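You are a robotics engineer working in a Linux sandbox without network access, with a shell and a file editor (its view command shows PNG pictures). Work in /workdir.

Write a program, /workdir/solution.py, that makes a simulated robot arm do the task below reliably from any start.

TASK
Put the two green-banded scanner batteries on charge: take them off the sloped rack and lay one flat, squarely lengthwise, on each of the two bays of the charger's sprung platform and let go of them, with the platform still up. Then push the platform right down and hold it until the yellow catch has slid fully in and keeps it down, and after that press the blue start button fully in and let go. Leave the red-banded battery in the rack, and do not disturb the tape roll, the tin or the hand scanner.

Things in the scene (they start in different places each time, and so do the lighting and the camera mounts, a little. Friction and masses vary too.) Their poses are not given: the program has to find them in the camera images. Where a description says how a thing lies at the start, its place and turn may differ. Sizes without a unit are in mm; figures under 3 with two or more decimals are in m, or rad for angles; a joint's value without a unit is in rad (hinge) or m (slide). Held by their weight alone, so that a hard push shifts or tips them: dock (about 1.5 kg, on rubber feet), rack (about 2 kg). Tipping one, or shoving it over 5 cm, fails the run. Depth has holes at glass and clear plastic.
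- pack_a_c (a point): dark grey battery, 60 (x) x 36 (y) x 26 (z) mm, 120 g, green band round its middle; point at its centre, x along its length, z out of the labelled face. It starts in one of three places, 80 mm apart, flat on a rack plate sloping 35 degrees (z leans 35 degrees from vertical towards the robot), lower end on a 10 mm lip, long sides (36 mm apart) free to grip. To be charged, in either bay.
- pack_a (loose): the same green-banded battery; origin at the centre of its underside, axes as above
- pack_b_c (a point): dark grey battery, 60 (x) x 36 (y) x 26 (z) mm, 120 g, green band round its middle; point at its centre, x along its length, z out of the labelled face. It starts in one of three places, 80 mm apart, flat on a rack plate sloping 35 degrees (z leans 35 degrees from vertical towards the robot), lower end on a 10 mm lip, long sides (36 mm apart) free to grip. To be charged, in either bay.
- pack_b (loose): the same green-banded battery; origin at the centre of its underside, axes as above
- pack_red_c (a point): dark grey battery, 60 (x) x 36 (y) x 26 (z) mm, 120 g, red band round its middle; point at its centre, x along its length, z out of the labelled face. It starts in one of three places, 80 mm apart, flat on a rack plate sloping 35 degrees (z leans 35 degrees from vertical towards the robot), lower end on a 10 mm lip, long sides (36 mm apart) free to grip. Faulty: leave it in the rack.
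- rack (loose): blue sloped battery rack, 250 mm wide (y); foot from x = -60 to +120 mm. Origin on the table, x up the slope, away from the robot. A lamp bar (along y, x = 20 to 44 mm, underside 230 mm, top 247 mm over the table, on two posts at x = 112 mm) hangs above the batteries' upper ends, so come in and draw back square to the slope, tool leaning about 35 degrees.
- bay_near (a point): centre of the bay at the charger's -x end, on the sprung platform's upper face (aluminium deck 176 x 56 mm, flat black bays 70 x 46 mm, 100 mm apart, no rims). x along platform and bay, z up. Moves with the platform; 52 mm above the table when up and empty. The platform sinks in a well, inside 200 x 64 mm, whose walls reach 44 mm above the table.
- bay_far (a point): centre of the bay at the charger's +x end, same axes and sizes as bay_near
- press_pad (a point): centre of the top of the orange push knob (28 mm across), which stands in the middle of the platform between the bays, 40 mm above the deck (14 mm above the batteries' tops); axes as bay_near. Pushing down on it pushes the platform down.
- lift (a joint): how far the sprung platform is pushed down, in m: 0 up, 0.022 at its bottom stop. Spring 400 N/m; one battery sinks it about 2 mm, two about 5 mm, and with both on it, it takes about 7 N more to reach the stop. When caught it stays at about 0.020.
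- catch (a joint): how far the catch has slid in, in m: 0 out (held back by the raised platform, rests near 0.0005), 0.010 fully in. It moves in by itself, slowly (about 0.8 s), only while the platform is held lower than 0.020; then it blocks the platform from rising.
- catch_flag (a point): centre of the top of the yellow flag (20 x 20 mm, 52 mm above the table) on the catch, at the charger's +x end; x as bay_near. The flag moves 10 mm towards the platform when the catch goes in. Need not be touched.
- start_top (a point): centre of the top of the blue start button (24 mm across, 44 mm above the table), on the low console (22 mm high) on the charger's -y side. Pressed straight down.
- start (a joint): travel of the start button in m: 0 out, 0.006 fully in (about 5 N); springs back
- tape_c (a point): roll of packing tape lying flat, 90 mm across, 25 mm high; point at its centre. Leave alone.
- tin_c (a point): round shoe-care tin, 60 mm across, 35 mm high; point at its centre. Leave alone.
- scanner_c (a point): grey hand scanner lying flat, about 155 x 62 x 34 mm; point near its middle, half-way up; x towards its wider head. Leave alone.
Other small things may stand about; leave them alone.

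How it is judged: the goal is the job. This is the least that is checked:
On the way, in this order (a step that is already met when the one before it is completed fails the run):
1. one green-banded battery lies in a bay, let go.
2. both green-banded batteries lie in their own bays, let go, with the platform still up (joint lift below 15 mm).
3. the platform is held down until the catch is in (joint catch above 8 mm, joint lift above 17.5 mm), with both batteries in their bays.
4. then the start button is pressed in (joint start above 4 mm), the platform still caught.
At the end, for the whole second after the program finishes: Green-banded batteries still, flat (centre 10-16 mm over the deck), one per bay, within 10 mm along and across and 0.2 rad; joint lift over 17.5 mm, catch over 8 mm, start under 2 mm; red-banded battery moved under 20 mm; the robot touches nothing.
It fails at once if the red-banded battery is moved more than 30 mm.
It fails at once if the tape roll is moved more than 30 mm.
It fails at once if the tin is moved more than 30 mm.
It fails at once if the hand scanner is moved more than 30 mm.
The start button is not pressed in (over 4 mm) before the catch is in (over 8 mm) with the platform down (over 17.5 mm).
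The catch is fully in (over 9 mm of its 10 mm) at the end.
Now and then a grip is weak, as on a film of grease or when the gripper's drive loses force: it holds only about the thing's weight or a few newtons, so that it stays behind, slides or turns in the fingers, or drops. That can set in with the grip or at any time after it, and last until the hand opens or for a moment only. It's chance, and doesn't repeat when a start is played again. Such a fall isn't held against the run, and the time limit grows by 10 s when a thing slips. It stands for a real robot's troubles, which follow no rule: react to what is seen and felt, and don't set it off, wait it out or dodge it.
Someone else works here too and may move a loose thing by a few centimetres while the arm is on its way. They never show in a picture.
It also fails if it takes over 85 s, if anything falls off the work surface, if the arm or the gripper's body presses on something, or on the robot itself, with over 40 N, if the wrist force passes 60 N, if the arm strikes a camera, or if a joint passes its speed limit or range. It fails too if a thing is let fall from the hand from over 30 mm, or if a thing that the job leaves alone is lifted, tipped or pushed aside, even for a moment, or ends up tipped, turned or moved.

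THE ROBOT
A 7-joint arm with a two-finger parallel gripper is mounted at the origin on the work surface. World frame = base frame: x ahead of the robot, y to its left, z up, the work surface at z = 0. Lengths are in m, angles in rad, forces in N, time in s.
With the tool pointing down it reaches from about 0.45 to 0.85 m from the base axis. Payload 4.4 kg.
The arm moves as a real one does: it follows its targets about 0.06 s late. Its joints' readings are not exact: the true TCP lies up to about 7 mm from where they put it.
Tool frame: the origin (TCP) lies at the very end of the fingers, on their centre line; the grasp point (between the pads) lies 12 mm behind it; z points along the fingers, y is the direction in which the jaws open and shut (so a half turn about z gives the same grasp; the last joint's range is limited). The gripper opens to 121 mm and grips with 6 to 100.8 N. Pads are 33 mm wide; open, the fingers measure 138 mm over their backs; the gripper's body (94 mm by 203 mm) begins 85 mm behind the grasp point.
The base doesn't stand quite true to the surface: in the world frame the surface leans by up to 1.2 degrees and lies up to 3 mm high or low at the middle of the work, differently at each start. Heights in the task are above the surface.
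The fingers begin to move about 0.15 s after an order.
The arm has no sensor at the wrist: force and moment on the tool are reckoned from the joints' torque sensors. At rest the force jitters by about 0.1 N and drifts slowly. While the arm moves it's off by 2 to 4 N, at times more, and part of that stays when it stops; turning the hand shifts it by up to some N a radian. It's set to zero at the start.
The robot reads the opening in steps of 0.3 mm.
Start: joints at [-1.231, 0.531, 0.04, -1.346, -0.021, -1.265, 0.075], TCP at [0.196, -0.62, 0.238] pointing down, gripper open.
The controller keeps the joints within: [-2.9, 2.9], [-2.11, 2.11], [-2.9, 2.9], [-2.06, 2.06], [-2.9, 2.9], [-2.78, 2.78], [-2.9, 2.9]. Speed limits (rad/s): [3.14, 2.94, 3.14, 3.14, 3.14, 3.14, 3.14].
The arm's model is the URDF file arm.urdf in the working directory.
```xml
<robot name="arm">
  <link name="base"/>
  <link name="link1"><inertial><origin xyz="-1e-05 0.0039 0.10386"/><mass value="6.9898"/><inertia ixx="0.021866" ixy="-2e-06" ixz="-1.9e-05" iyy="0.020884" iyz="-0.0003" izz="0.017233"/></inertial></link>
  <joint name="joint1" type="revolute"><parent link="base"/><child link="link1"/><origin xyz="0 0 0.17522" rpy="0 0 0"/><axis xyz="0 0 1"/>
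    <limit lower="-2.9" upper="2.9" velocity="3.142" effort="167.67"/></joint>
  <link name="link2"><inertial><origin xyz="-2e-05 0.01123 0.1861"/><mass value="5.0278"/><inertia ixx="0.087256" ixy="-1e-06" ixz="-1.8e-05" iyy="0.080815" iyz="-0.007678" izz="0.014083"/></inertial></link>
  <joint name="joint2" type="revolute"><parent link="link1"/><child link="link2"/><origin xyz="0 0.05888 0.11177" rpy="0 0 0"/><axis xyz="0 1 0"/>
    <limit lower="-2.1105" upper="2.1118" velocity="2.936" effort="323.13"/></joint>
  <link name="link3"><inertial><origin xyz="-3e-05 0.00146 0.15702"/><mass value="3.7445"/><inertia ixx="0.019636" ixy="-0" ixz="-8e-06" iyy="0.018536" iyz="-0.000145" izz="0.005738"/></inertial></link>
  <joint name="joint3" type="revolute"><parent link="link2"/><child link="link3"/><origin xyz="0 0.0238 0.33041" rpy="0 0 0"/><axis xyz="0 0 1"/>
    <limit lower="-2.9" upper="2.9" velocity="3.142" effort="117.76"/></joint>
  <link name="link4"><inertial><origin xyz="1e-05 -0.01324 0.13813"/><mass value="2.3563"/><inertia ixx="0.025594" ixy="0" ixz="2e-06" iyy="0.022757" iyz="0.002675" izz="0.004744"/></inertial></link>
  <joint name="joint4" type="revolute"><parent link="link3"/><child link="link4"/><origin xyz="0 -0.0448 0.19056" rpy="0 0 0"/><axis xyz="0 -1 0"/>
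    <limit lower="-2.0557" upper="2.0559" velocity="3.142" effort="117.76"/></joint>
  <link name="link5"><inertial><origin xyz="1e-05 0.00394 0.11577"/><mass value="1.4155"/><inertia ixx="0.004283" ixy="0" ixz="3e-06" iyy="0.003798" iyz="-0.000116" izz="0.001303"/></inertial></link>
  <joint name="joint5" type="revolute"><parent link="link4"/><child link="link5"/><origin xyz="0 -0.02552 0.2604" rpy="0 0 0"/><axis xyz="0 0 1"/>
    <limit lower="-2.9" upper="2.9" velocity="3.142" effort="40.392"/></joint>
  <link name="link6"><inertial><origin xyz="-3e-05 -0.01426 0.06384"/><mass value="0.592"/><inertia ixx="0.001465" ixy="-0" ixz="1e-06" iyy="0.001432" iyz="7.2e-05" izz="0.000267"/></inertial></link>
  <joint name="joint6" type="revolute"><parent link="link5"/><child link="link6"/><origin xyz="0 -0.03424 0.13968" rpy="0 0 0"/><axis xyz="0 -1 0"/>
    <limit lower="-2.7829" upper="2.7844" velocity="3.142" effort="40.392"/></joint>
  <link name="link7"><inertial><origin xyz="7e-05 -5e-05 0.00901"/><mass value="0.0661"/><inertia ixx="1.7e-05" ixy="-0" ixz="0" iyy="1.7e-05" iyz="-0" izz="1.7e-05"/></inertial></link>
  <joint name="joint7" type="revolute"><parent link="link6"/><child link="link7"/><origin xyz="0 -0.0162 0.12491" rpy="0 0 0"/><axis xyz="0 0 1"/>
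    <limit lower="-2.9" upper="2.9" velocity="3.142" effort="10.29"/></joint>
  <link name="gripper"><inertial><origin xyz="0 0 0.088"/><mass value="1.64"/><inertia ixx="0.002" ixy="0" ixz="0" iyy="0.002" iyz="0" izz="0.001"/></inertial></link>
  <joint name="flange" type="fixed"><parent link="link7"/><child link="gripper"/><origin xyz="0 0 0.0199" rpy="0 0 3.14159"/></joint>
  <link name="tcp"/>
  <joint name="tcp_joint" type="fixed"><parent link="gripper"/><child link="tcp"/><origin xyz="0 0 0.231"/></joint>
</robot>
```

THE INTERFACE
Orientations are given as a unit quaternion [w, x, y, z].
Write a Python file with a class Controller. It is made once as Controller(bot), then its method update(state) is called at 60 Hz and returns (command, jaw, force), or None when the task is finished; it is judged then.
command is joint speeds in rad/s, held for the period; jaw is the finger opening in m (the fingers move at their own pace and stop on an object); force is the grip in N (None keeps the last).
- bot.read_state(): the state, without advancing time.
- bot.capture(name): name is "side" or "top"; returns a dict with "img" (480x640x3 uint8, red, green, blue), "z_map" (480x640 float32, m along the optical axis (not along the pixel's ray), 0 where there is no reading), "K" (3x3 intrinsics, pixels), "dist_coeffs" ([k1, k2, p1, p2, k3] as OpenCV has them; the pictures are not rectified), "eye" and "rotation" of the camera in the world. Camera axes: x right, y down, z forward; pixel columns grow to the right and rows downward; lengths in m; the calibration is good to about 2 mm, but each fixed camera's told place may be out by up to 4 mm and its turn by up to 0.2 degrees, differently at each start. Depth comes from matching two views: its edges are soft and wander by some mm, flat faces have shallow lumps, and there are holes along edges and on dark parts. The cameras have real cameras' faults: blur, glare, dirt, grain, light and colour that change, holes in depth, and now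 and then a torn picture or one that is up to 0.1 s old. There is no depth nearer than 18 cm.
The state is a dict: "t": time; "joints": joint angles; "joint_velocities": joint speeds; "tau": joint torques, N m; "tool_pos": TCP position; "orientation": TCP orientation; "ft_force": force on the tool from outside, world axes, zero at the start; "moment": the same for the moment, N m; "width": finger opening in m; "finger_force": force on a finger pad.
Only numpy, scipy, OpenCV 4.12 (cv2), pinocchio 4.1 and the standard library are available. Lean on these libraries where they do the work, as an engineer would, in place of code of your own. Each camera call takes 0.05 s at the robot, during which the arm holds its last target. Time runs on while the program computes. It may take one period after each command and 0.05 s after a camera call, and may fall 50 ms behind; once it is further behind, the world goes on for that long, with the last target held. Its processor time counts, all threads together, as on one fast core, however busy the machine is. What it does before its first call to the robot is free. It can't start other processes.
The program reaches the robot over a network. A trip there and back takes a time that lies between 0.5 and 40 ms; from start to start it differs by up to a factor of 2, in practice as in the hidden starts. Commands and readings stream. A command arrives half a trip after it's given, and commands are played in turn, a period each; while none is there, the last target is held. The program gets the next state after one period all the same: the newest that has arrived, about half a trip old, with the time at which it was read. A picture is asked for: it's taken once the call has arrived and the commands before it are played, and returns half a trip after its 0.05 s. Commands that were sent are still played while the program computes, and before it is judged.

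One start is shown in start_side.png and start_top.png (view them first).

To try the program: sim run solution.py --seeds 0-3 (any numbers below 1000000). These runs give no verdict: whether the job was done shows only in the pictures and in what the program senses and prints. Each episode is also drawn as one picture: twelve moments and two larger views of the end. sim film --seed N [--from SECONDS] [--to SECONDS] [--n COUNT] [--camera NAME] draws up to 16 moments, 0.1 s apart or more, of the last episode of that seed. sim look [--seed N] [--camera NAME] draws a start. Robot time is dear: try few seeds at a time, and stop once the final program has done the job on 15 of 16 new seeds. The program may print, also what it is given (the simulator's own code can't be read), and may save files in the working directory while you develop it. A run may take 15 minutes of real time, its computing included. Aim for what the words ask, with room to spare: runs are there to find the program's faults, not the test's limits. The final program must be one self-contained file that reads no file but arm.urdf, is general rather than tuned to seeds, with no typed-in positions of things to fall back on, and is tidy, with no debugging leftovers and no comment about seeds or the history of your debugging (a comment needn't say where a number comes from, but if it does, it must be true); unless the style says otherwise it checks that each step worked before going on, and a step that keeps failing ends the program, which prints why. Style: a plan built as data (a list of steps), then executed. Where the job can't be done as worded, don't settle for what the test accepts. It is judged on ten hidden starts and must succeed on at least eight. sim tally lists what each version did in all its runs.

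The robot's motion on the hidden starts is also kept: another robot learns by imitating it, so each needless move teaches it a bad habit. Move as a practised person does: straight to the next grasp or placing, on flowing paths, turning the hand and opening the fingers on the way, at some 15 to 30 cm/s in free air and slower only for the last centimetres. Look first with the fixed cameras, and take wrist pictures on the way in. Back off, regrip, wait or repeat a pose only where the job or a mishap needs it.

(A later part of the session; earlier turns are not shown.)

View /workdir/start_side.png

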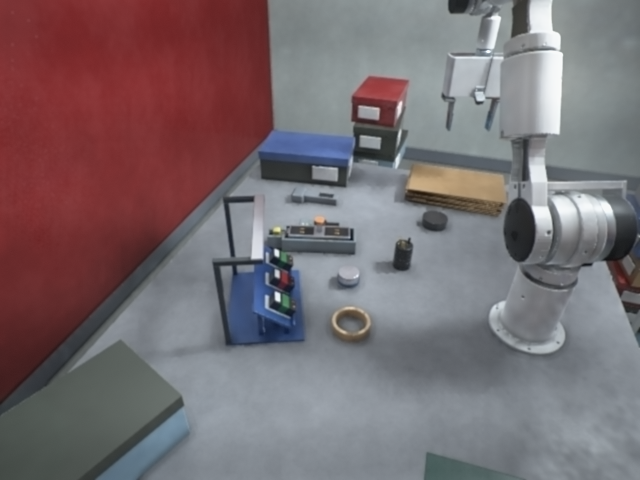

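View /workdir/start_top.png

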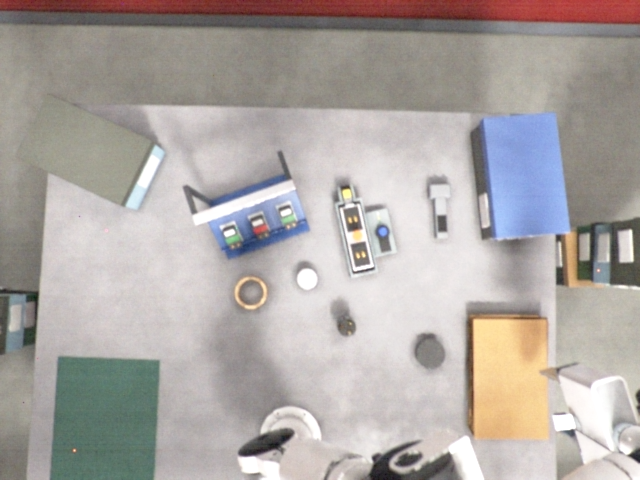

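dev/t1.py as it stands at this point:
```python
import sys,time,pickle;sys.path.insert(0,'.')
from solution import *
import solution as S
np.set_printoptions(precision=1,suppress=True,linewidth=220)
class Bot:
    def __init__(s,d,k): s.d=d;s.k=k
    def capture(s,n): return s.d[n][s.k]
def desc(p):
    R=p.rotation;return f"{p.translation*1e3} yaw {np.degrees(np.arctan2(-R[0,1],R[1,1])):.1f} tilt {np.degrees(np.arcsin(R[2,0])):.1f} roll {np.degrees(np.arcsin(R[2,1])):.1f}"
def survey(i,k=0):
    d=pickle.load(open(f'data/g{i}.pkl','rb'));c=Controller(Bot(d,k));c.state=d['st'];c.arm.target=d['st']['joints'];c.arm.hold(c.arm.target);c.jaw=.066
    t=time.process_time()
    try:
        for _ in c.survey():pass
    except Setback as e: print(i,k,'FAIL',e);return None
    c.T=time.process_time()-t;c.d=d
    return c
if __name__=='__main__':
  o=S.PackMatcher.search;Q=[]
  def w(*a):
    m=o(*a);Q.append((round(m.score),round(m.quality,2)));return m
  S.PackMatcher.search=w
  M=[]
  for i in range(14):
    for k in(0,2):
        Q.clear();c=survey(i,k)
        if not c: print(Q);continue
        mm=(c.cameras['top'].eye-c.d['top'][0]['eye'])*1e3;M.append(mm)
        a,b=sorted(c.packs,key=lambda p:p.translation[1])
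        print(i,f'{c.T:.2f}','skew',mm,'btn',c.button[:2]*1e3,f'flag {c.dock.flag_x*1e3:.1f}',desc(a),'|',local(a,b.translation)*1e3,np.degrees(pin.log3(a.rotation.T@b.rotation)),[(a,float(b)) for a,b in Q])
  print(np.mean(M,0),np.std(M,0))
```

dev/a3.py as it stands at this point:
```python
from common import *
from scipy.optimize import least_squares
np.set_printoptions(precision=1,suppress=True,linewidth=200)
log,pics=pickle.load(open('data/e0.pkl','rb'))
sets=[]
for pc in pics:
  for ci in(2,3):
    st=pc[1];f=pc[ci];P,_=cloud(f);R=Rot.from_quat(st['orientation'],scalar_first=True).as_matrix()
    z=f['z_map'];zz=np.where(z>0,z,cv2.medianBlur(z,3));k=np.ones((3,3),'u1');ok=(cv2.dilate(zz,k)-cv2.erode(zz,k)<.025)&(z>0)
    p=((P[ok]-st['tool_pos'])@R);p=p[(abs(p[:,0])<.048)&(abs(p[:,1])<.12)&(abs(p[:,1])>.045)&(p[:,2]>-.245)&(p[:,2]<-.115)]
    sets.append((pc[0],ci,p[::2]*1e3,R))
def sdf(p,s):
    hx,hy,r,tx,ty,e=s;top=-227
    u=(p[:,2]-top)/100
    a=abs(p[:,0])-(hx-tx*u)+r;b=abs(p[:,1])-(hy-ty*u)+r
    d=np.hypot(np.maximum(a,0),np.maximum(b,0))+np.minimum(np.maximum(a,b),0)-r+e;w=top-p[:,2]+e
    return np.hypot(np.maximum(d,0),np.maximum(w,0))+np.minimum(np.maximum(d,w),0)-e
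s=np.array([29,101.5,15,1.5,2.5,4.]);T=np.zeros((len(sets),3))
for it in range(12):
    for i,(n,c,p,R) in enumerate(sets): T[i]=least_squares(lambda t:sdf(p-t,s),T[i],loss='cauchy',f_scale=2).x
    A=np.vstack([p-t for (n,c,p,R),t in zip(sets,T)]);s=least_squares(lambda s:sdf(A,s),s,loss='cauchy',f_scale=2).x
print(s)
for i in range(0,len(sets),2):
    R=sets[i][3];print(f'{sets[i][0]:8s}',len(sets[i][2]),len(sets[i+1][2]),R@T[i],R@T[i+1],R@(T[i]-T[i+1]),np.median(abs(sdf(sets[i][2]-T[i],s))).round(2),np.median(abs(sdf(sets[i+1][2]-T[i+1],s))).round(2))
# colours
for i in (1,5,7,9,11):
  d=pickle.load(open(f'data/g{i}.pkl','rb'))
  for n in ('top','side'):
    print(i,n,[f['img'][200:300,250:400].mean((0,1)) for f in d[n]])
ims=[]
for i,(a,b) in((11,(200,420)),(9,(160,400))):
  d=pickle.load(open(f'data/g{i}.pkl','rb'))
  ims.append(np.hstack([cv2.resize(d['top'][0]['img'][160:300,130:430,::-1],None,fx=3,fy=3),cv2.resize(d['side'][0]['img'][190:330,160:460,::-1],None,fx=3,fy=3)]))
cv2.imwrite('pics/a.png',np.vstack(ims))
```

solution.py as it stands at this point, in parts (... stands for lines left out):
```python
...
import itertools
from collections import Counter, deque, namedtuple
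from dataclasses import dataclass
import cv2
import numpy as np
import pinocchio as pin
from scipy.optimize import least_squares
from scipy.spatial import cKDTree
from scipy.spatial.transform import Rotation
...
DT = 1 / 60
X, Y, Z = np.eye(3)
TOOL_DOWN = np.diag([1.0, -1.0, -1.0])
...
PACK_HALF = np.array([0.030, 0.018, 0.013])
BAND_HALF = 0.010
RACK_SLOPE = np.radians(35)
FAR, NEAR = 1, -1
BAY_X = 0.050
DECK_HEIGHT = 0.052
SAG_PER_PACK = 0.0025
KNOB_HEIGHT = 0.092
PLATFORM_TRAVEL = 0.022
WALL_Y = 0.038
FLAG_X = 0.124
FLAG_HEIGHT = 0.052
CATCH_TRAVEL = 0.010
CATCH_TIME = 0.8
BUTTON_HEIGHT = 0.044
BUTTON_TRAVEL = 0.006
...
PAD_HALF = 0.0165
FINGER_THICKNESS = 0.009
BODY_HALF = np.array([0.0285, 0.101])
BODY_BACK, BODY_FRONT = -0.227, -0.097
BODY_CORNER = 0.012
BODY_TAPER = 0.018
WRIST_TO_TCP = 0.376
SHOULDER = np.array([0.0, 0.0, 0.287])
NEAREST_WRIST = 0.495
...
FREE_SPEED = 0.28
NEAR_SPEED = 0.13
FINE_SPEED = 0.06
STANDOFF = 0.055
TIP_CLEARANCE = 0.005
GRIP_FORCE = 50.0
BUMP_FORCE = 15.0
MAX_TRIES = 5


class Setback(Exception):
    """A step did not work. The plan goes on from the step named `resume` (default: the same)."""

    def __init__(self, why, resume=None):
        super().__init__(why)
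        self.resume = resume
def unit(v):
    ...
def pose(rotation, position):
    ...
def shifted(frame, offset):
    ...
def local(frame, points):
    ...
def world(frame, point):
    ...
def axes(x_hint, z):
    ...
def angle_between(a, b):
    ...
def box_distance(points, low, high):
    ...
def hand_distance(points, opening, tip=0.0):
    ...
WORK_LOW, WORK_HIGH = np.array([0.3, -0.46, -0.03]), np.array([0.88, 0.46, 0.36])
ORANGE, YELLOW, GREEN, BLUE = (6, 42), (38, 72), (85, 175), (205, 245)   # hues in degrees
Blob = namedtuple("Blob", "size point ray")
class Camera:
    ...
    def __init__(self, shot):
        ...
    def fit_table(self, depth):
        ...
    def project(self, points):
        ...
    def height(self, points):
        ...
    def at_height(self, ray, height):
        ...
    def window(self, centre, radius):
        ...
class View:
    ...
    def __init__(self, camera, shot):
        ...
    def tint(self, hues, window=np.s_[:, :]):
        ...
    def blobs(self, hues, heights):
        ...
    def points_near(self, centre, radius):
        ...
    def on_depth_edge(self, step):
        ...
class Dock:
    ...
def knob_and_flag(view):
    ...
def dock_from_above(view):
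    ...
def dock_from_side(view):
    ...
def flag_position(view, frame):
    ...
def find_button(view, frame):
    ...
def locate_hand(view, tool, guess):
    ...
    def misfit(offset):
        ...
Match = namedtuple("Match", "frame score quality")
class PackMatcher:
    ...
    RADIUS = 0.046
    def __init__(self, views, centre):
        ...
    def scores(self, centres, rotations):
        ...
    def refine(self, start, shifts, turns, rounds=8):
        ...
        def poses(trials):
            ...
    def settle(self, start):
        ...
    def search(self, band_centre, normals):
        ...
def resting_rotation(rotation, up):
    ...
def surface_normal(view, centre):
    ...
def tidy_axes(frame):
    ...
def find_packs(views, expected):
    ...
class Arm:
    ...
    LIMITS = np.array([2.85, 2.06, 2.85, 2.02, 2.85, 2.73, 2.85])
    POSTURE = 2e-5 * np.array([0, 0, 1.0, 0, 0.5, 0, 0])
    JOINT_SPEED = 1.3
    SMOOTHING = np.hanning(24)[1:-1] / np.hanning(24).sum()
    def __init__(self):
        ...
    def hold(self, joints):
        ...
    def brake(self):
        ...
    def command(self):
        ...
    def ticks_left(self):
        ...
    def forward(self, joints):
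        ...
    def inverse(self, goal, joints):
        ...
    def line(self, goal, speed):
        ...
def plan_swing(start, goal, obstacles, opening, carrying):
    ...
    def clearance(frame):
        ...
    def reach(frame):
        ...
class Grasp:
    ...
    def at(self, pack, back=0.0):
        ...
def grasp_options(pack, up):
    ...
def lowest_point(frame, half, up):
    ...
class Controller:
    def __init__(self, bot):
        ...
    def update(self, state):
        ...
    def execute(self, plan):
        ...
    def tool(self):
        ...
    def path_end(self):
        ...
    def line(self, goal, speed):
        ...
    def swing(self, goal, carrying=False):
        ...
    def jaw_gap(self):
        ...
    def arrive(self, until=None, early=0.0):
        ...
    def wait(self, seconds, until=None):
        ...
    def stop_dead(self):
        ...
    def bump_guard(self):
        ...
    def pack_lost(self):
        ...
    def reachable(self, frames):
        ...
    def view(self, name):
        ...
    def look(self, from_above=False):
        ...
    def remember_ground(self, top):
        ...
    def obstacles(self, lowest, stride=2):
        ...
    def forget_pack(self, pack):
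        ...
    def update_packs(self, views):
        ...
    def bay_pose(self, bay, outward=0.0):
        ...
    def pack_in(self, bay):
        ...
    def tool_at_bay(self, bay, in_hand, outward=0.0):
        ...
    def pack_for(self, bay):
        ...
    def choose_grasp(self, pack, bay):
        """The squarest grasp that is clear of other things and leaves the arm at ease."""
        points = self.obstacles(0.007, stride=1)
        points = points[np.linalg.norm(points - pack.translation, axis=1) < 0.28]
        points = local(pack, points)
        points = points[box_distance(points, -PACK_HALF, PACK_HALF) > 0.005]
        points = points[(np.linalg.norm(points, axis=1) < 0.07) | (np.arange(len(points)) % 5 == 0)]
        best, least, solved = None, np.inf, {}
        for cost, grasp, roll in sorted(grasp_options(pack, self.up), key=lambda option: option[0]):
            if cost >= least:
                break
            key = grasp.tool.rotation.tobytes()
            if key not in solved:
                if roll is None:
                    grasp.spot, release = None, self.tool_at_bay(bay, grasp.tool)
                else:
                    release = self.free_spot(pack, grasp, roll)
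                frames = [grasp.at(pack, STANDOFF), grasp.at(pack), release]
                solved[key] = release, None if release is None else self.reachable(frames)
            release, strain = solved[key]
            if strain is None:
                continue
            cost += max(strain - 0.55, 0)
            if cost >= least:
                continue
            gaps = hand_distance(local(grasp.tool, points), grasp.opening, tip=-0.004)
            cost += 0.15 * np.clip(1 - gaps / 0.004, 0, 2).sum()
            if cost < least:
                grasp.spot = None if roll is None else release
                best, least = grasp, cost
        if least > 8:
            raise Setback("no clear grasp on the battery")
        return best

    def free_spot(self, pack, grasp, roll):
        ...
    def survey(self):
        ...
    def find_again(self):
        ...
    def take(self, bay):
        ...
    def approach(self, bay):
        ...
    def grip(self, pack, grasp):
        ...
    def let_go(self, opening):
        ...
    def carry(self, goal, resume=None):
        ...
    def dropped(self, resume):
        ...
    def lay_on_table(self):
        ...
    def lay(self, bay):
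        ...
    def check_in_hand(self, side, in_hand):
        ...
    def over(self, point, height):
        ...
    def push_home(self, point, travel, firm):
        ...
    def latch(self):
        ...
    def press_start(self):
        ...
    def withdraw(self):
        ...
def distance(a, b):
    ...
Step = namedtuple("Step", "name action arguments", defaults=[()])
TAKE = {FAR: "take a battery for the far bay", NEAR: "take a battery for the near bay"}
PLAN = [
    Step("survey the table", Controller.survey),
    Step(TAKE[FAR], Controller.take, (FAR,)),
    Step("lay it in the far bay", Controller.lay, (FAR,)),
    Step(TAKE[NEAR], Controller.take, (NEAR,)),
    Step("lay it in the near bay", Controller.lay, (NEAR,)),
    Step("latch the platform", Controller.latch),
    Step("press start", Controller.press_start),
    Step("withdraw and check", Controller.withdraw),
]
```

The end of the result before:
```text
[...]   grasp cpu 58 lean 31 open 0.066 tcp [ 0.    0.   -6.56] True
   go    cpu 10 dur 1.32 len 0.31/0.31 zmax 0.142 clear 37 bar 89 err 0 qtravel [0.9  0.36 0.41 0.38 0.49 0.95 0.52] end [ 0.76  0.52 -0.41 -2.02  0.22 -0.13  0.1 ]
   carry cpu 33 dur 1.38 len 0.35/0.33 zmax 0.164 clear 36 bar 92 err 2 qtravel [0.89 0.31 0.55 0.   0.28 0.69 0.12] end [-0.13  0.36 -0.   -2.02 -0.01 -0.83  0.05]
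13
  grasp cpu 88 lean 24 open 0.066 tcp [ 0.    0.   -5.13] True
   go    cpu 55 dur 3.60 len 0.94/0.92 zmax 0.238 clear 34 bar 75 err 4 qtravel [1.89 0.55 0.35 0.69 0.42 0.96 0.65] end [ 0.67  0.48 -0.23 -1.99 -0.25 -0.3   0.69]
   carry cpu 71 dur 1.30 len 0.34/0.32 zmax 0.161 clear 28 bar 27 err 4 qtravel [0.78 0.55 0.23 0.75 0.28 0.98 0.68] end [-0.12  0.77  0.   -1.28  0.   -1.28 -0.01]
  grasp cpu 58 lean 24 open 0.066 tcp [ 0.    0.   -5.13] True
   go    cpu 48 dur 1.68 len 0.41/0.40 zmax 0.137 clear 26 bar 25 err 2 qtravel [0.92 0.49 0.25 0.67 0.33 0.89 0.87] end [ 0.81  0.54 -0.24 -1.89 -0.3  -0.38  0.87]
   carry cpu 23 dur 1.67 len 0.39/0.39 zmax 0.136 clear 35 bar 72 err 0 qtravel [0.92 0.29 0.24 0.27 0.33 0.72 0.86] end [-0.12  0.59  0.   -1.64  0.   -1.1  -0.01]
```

```bash
cd /workdir; python3 - <<'E'
s=open('solution.py').read()
s=s.replace('''grasp.opening, tip=-0.004)
            cost += 0.15 * np.clip(1 - gaps / 0.004, 0, 2).sum()''','''grasp.opening, tip=-0.006)
            cost += 0.15 * max(np.clip(1 - gaps / 0.004, 0, 2).sum() - STRAY_POINTS, 0)''')
s=s.replace("MAX_TRIES = 5\n","MAX_TRIES = 5\nSTRAY_POINTS = 3   # depth points in the fingers' way that are put down to noise\n")
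open('solution.py','w').write(s)
E
cat > dev/tail.py <<'E'

import pickle,time
np.set_printoptions(precision=1,suppress=True,linewidth=200)
Base=Controller
class Spy:
    def __init__(s,bot): s.bot=bot;s.shots=[]
    def capture(s,n):
        f=s.bot.capture(n);s.shots.append((n,f,s.bot.read_state()));return f
    def read_state(s): return s.bot.read_state()
class Controller(Base):
    def __init__(s,bot):
        super().__init__(Spy(bot));s.log=[];s.job=s.all()
    def say(s,*a): print(f"[{s.state['t']:.2f}]",*a)
    def update(s,st):
        r=super().update(st);s.log.append(dict(st,qc=s.arm.target,jaw=s.jaw))
        if r is None:
            name=f"/workdir/data/r_{s.bot.shots[0][1]['eye'][0]*1e5:.0f}.pkl";pickle.dump((s.log,s.bot.shots),open(name,'wb'));print(name)
        return r
    def look(s,from_above=False):
        v=yield from super().look(from_above);s.say('look offset',s.hand_offset*1e3,f'flag {s.dock.flag_x*1e3:.1f}');return v
    def rel(s,p,f=None):
        f=f or s.dock.frame;r=f.inverse()*p;return f"{r.translation*1e3} rot{np.degrees(pin.log3(r.rotation))}"
    def update_packs(s,views):
        old=list(s.packs);u=super().update_packs(views)
        s.say('  packs',[s.rel(p)+(' UNSEEN' if any(p is x for x in u) else f' d{min([distance(p,o) for o in old]+[9])*1e3:.0f}') for p in s.packs]);return u
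    def choose_grasp(s,p,bay):
        g=super().choose_grasp(p,bay);s.say(f'  grasp lean {np.degrees(np.arccos(-g.at(p).rotation[2,2])):.0f} open {g.opening:.3f}',g.tool.translation*1e3,'direct' if g.spot is None else 'RELAY');return g
    def check_in_hand(s,side,ih):
        e=s.tool()*ih.inverse();m=PackMatcher([side],e.translation);a=m.refine(e,.001,.02*Y,3);b=m.refine(e,(.007,.001,.005),.25*Y)
        s.say(f'  in hand {a.score:.0f} {b.score:.0f}',s.rel(b.frame,e));return super().check_in_hand(side,ih)
    def push_home(s,p,t,firm):
        d=yield from super().push_home(p,t,firm);s.say(f'  push depth error {(d-t)*1e3:.1f}');return d
    def all(s):
        yield from s.execute(PLAN)
        s.held=None;f=s.dock.frame
        s.line(shifted(s.path_end(),.05*Z),.3);s.line(f*pose(TOOL_DOWN,(0,-.22,.22)),.4);yield from s.arrive()
        top=s.view('top');k,fl=knob_and_flag(top);c=top.camera;k=c.at_height(k.ray,.072);fl=c.at_height(fl.ray,.052);g=pose(axes(fl-k,c.up),k-.072*c.up)
        print('FINAL top: flag',round(np.linalg.norm((fl-k)[:2])*1e3,1),[s.rel(p,g) for p in sorted(find_packs([top],s.packs),key=lambda p:-p.translation[0])])
E
cat > dev/go.sh <<'E'
cd /workdir; cat solution.py dev/tail.py $2 > dev/run.py; sim run dev/run.py --seeds $1 | cut -c1-260
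E
time bash dev/go.sh 0-3
```

```text
seed 0: ran (28.77 s, 0.26 s of it while the program computed)
  peaks (forces smoothed over 0.04 s; joint_speed as a share of its limit): {'wrist_N': 20.28, 'joint_speed': 0.41}
  printed:
    [0.01]   grasp lean 30 open 0.066 [ 0.   0.  -6.6] direct
    [4.47] look offset [-4.8 -4.6  0.2] flag 123.9
    [4.47]   packs ['[-25.1 463.3  77.8] rot[ 11.2 -33.9  35.8] d0', '[ 22.1 398.5  77. ] rot[ 11.2 -33.9  35.6] d1']
    [7.95] look offset [-6.8 -1.8 -0.4] flag 123.7
    [7.95]   in hand 34 34 [ 3.5 -0.9  2.6] rot[-0.  -3.7  0. ]
    [8.92]   grasp lean 30 open 0.066 [ 0.   0.  -6.6] direct
    [11.34] look offset [-3.9 -4.9 -0. ] flag 123.7
    [11.34]   packs ['[-24.2 465.   77.8] rot[ 11.7 -33.8  37.3] d1', '[55.4  0.1 61.6] rot[14.5 -0.5 -3.3] d4']
    11.3 s, take a battery for the near bay: the other battery does not lie square in its bay
    [11.34]   grasp lean 15 open 0.066 [ 0.  0. -8.] direct
    [13.51] look offset [-5.7 -1.6 -1.1] flag 122.6
    [13.51]   packs ['[-19.  464.8  77.7] rot[ 10.3 -34.1  32.9] d0', '[56.2 -1.4 62. ] rot[ 0.  -0.1 -3. ] d1']
    [13.51]   grasp lean 30 open 0.066 [ 0.   0.  -6.6] direct
    [15.72] look offset [-4.4 -3.9 -0.6] flag 122.6
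    [15.72]   packs ['[-19.2 464.8  77.9] rot[ 10.7 -34.   34.1] d0', '[55.2 -1.1 60.7] rot[11.4  1.9 -2.4] d2']
    [19.41] look offset [-5.6 -1.1 -0.5] flag 122.7
    [19.41]   in hand 35 37 [ 4.  -2.1  0.5] rot[-0.  -1.3  0. ]
    [21.38] look offset [-5.  -1.  -0.7] flag 123.1
    [21.38]   packs ['[-51.    0.2  59. ] rot[ 0.   0.  -2.2] d1', '[52.8 -1.6 57.5] rot[ 0. -0. -0.] d4']
    [22.55]   push depth error -4.0
    [25.27]   push depth error -3.8
    [26.42] look offset [-5.7  0.1  0.4] flag 114.6
    [26.42]   packs ['[-50.7   0.7  44.1] rot[0.  0.  0.7] d15', '[52.5 -0.6 43.4] rot[0.  0.  0.3] d14']
    Batteries on charge after 26.4 s.
    FINAL top: flag 114.8 ['[54.5 -0.2 43.1] rot[0. 0. 2.]', '[-48.3  -0.   42.6] rot[11.8 -1.   1.7]']
    /workdir/data/r_45061.pkl
seed 1: ran (26.7 s, 0.24 s of it while the program computed)
  peaks (forces smoothed over 0.04 s; joint_speed as a share of its limit): {'wrist_N': 19.1, 'joint_speed': 0.43}
  printed:
    [0.02]   grasp lean 29 open 0.066 [ 0.   0.  -6.6] direct
    [3.87] look offset [-5.  -3.3 -0.4] flag 124.9
    [3.87]   packs ['[181.7 350.5  77.3] rot[ -0.2 -35.   -1.6] d2', '[176.3 189.1  78.2] rot[ -0.5 -35.   -2.5] d2']
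    [6.78] look offset [-1.9 -0.7  1.9] flag 123.5
    [6.78]   in hand 15 18 [ 0.4 -3.1  1.2] rot[ -0.  -13.2  -0. ]
    [7.77]   grasp lean 34 open 0.066 [ 0.  0. -8.] direct
    [9.88] look offset [-4.4 -4.4  1.3] flag 123.5
    [9.88]   packs ['[189.4 345.2  78.3] rot[ -0.8 -35.   -3.3] d1', '[48.1 -1.5 59.4] rot[17.8 -1.8 -1.7] d5']
    9.9 s, take a battery for the near bay: the other battery does not lie square in its bay
    [9.88]   grasp lean 18 open 0.066 [ 0.  0. -8.] direct
    [11.80] look offset [-3.6 -0.8  0.7] flag 124.0
    [11.80]   packs ['[187.3 347.7  78.6] rot[ -0.9 -35.   -3.8] d1', '[51.9  1.6 60.2] rot[ 0.2 -0.   0.6] d4']
    [11.80]   grasp lean 34 open 0.066 [ 0.  0. -8.] direct
    [13.72] look offset [-4.4 -3.9  1.1] flag 124.0
    [13.72]   packs ['[186.8 347.1  77.4] rot[ -0.9 -35.   -3.7] d1', '[48.1 -2.  61. ] rot[11.9  2.1  1.2] d5']
    [17.38] look offset [-3.3  0.3  1.2] flag 124.0
    [17.38]   in hand 13 14 [ 0.3 -3.5  0.8] rot[-0.   3.3  0. ]
    [19.35] look offset [-4.7  0.6  1.8] flag 123.8
    [19.35]   packs ['[-49.3  -2.   59.3] rot[ 0.  -0.  -5.8] d2', '[51.2  1.4 58.1] rot[ 0.  -0.  -1.9] d6']
    [20.53]   push depth error -4.0
    [23.28]   push depth error -3.7
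    [24.43] look offset [-3.3  1.1  4.1] flag 114.2
    [24.43]   packs ['[-50.   -3.   43.8] rot[-0.  -0.  -4.2] d16', '[50.2  4.  44.6] rot[-0.  -0.  -4.9] d14']
    Batteries on charge after 24.4 s.
    FINAL top: flag 114.7 ['[49.5  0.6 43.8] rot[15.9  1.7 -3. ]', '[-51.9  -0.6  45. ] rot[12.4  3.4  0.3]']
    /workdir/data/r_45572.pkl
seed 2: ran (24.11 s, 0.19 s of it while the program computed)
  peaks (forces smoothed over 0.04 s; joint_speed as a share of its limit): {'wrist_N': 20.39, 'joint_speed': 0.42}; upsets: ['dock was moved 19 mm at 2.4 s']
  printed:
    [0.02]   grasp lean 30 open 0.066 [ 0.   0.  -6.6] direct
    [4.23] look offset [ 1.2 -0.4  1.4] flag 123.9
    [4.23]   packs ['[-24.3 439.   78. ] rot[  7.4 -34.4  23.6] d1', '[  2.3 363.9  76.8] rot[  5.7 -34.6  18.1] d0']
    [7.63] look offset [0.7 2.4 1.9] flag 124.6
    [7.63]   in hand 30 35 [5.2 0.2 0.6] rot[ 0.  -1.6  0. ]
    [8.68]   grasp lean 31 open 0.066 [ 0.   0.  -6.6] direct
    [11.11] look offset [ 2.1 -0.7  1.7] flag 124.6
    [11.11]   packs ['[-40.8 444.9  77.9] rot[  7.3 -34.4  23.2] d0', '[52.7  1.4 63.1] rot[-0.   0.1  3. ] d2']
    [14.78] look offset [0.2 3.2 0.6] flag 123.4
    [14.78]   in hand 18 26 [ 5.5 -1.1  2. ] rot[-0.  -2.1  0. ]
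    14.8 s: the battery has shifted in the fingers
    [16.73] look offset [-0.5  3.9  2.2] flag 123.1
    [16.73]   packs ['[51.5  2.2 57.5] rot[-0.  -0.   3.4] d6', '[-52.7   3.   57.4] rot[-0.   0.  -0.5] d3']
    [17.94]   push depth error -3.9
    [20.70]   push depth error -3.7
    [21.84] look offset [0.2 4.6 2.6] flag 114.5
    [21.84]   packs ['[-54.3   3.7  43.9] rot[-0.  -0.  -2.8] d14', '[50.4  1.1 45.9] rot[-0.   0.  -0.5] d12']
    Batteries on charge after 21.8 s.
    FINAL top: flag 113.8 ['[52.9  0.6 45.6] rot[0.  0.  5.4]', '[-56.    1.5  44. ] rot[16.2  2.  -8.4]']
    /workdir/data/r_44045.pkl
seed 3: ran (23.0 s, 0.28 s of it while the program computed)
  peaks (forces smoothed over 0.04 s; joint_speed as a share of its limit): {'wrist_N': 19.61, 'joint_speed': 0.41}; upsets: ['dock was moved 25 mm at 1.7 s']
  printed:
    [0.02]   grasp lean 26 open 0.066 [ 0.   0.  -5.1] direct
    [3.84] look offset [-5.5  0.   6.2] flag 121.5
    [3.84]   packs ['[ 95.5 377.5  76.7] rot[  3.2 -34.9   9.6] d1', '[104.3 297.8  76.9] rot[  2.6 -34.9   7.7] d2']
    [7.16] look offset [-5.1  2.6  8.7] flag 122.8
    [7.16]   in hand 16 20 [ 3.7 -2.6  3.6] rot[  0.  -12.5  -0. ]
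    [8.24]   grasp lean 26 open 0.066 [ 0.   0.  -5.1] direct
    [10.32] look offset [-4.5 -0.   5.3] flag 122.8
    [10.32]   packs ['[104.1 355.7  77.2] rot[  3.4 -34.9  10.3] d1', '[53.8 -3.6 59.2] rot[12.6  0.8  1.9] d6']
    [13.68] look offset [-6.3  2.7  7.1] flag 122.3
    [13.68]   in hand 26 32 [ 5.  -0.9  2.7] rot[ 0.  -7.7  0. ]
    [15.63] look offset [-6.5  1.7  8.3] flag 122.2
    [15.63]   packs ['[-46.8  -1.3  57.8] rot[-0. -0.  1.] d5', '[54.5 -2.1 55.3] rot[0.  0.  4.5] d5']
    [16.77]   push depth error -4.5
    [19.48]   push depth error -4.0
    [20.62] look offset [-6.5  4.2  7.7] flag 112.9
    [20.62]   packs ['[-47.6  -2.8  43. ] rot[ 0.  -0.  -4.8] d15', '[53.2 -1.1 42.4] rot[-0.   0.  -0.5] d13']
    Batteries on charge after 20.6 s.
    FINAL top: flag 114.4 ['[53.4 -0.7 42.2] rot[14.3 -0.4  0.4]', '[-46.2   0.4  42.2] rot[13.9  3.4 -2.9]']
    /workdir/data/r_43341.pkl
seed 0 drawn, picture: /workdir/pics/film_20_0.png
seed 1 drawn, picture: /workdir/pics/film_20_1.png
seed 2 drawn, picture: /workdir/pics/film_20_2.png
seed 3 drawn, picture: /workdir/pics/film_20_3.png
4 run

real	1m53.624s
user	0m0.086s
sys	0m0.026s
```

```bash
cd /workdir; cat > dev/plot.py <<'E'
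import pickle,sys,cv2,numpy as np
log,shots=pickle.load(open(sys.argv[1],'rb'))
t=np.array([l['t'] for l in log]);P=np.array([l['tool_pos'] for l in log]);k=np.r_[True,np.diff(t)>0]
W=1800;sx=W/t[-1];rows=[]
v=np.r_[0,np.linalg.norm(np.diff(P[k],axis=0),axis=1)/np.diff(t[k])]
def plot(name,ts,ys,lo,hi):
    im=np.full((220,W,3),255,'u1')
    for s in range(int(t[-1])+1): cv2.line(im,(int(s*sx),0),(int(s*sx),220),(220,220,220));cv2.putText(im,str(s),(int(s*sx),215),0,.4,(0,0,0))
    for n,f,st in shots: cv2.line(im,(int(st['t']*sx),0),(int(st['t']*sx),15),(0,0,255))
    for y,c in zip(ys,[(200,0,0),(0,140,0),(0,0,200),(0,150,200),(200,0,200),(150,150,0),(0,0,0)]): cv2.polylines(im,[np.c_[ts*sx,210-(np.array(y)-lo)/(hi-lo)*200].astype('i4')],False,c)
    cv2.putText(im,f'{name} {lo}..{hi}',(5,30),0,.6,(0,0,0));rows.append(im)
plot('speed',t[k],[v],0,.4);plot('z,width',t,[P[:,2],[l['width'] for l in log]],0,.25)
plot('ft',t,np.array([l['ft_force'] for l in log]).T,-10,30);plot('finger',t,[[l['finger_force'] for l in log]],0,55);plot('qd',t,np.array([l['joint_velocities'] for l in log]).T,-1.5,1.5)
cv2.imwrite('pics/plot.png',np.vstack(rows))
E
python3 dev/plot.py data/r_43341.pkl
cat > dev/t4.py <<'E'
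from t1 import *
import glob
def replay(fn):
    log,shots=pickle.load(open(fn,'rb'))
    class B:
        i=0
        def capture(s,n): s.i+=1;assert shots[s.i-1][0]==n;return shots[s.i-1][1]
    c=Controller(B());c.state=log[0]
    for _ in c.survey():pass
    return c,log,shots
if __name__=='__main__':
  ims=[]
  for fn in sorted(glob.glob('data/r_*.pkl')):
    c,log,shots=replay(fn);print(fn)
    for n,f,st in shots[2:]:
        v=View(c.cameras[n],f)
        if n=='side' and 30e-3<st['width']<40e-3:
            w=v.camera.window(st['tool_pos'],.06);im=f['img'][v.camera.crop][w][...,::-1];z=v.depth[w];z0=np.median(z[20:30,20:30])
            ims.append(np.vstack([cv2.resize((255*(im/255)**.6).astype('u1'),(220,220),interpolation=cv2.INTER_CUBIC),cv2.resize(cv2.applyColorMap(np.clip((z-z0+.04)/.16*255,0,255).astype('u1'),cv2.COLORMAP_TURBO),(220,220),interpolation=0)]))
        if n=='top':
            for p in find_packs([v],[]):
                if p.translation[1]>-.03: continue
                m=PackMatcher([v],p.translation);R=axes(np.cross(p.rotation[:,1],c.up),c.up)
                fr=m.refine(pose(R,p.translation),.003,.08*np.eye(3));lv=m.refine(pose(R,p.translation),.002,.04*Z)
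                print(desc(fr.frame),round(fr.score),'|',desc(lv.frame),round(lv.score),round(lv.score/fr.score,2))
  cv2.imwrite('pics/a.png',np.hstack(ims[:8]))
E
python3 dev/t4.py
```

View /workdir/pics/plot.png

View /workdir/pics/a.png

View /workdir/pics/film_20_3.png

```text
data/r_43341.pkl
[ 575.3 -208.7   60.5] yaw 4.7 tilt 0.2 roll 11.5 180 | [ 575.2 -207.8   61.9] yaw 2.6 tilt 1.2 roll 0.0 171 0.95
[ 476.2 -210.3   42.2] yaw -0.7 tilt -0.7 roll 12.1 175 | [ 476.1 -210.6   42.2] yaw 0.4 tilt 1.2 roll 0.1 166 0.95
[ 575.1 -207.    43.8] yaw 3.4 tilt 0.1 roll 14.4 189 | [ 574.9 -207.2   44.4] yaw 3.9 tilt 1.2 roll 0.0 167 0.88
data/r_44045.pkl
[ 610.8 -167.2   59.5] yaw -8.8 tilt 0.5 roll 8.6 161 | [ 610.5 -167.1   59.6] yaw -8.2 tilt 0.3 roll 0.9 157 0.98
[ 505.  -144.9   40.4] yaw -21.2 tilt -2.0 roll 16.3 175 | [ 505.2 -145.3   41. ] yaw -18.6 tilt 0.1 roll 0.9 160 0.91
[ 611.6 -167.6   41.6] yaw -4.1 tilt -0.9 roll 10.1 158 | [ 611.2 -167.1   42.5] yaw -5.8 tilt 0.3 roll 0.9 155 0.98
data/r_45061.pkl
[ 554.6 -169.3   58.7] yaw -17.8 tilt 1.0 roll 14.8 181 | [ 554.6 -170.4   58.8] yaw -15.0 tilt -0.4 roll 0.6 168 0.93
[ 554.1 -169.4   57.5] yaw -14.4 tilt -1.7 roll 13.3 176 | [ 554.5 -170.3   57.7] yaw -12.2 tilt -0.4 roll 0.7 169 0.96
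[ 453.1 -144.4   39.4] yaw -13.6 tilt -0.9 roll 15.1 175 | [ 453.3 -144.2   39.9] yaw -11.6 tilt -0.4 roll 0.7 163 0.93
[ 552.8 -169.1   40.2] yaw -13.3 tilt -2.2 roll 4.2 178 | [ 553.  -169.3   40. ] yaw -11.7 tilt -0.4 roll 0.7 176 0.99
data/r_45572.pkl
[ 584.2 -169.    56.5] yaw 11.3 tilt 0.6 roll 18.8 183 | [ 584.3 -168.5   56.9] yaw 11.8 tilt -1.0 roll 0.1 157 0.85
[ 584.  -170.5   58.7] yaw 11.2 tilt 1.0 roll 13.5 168 | [ 584.  -169.7   59.9] yaw 13.8 tilt -1.0 roll 0.1 155 0.93
[ 484.8 -192.2   43.9] yaw 12.7 tilt -4.2 roll 13.4 179 | [ 484.8 -192.1   44.1] yaw 13.6 tilt -1.0 roll 0.1 161 0.9
[ 582.6 -168.2   40.8] yaw 9.0 tilt -1.7 roll 15.9 171 | [ 583.  -167.8   41.7] yaw 10.5 tilt -1.0 roll 0.1 150 0.88
```

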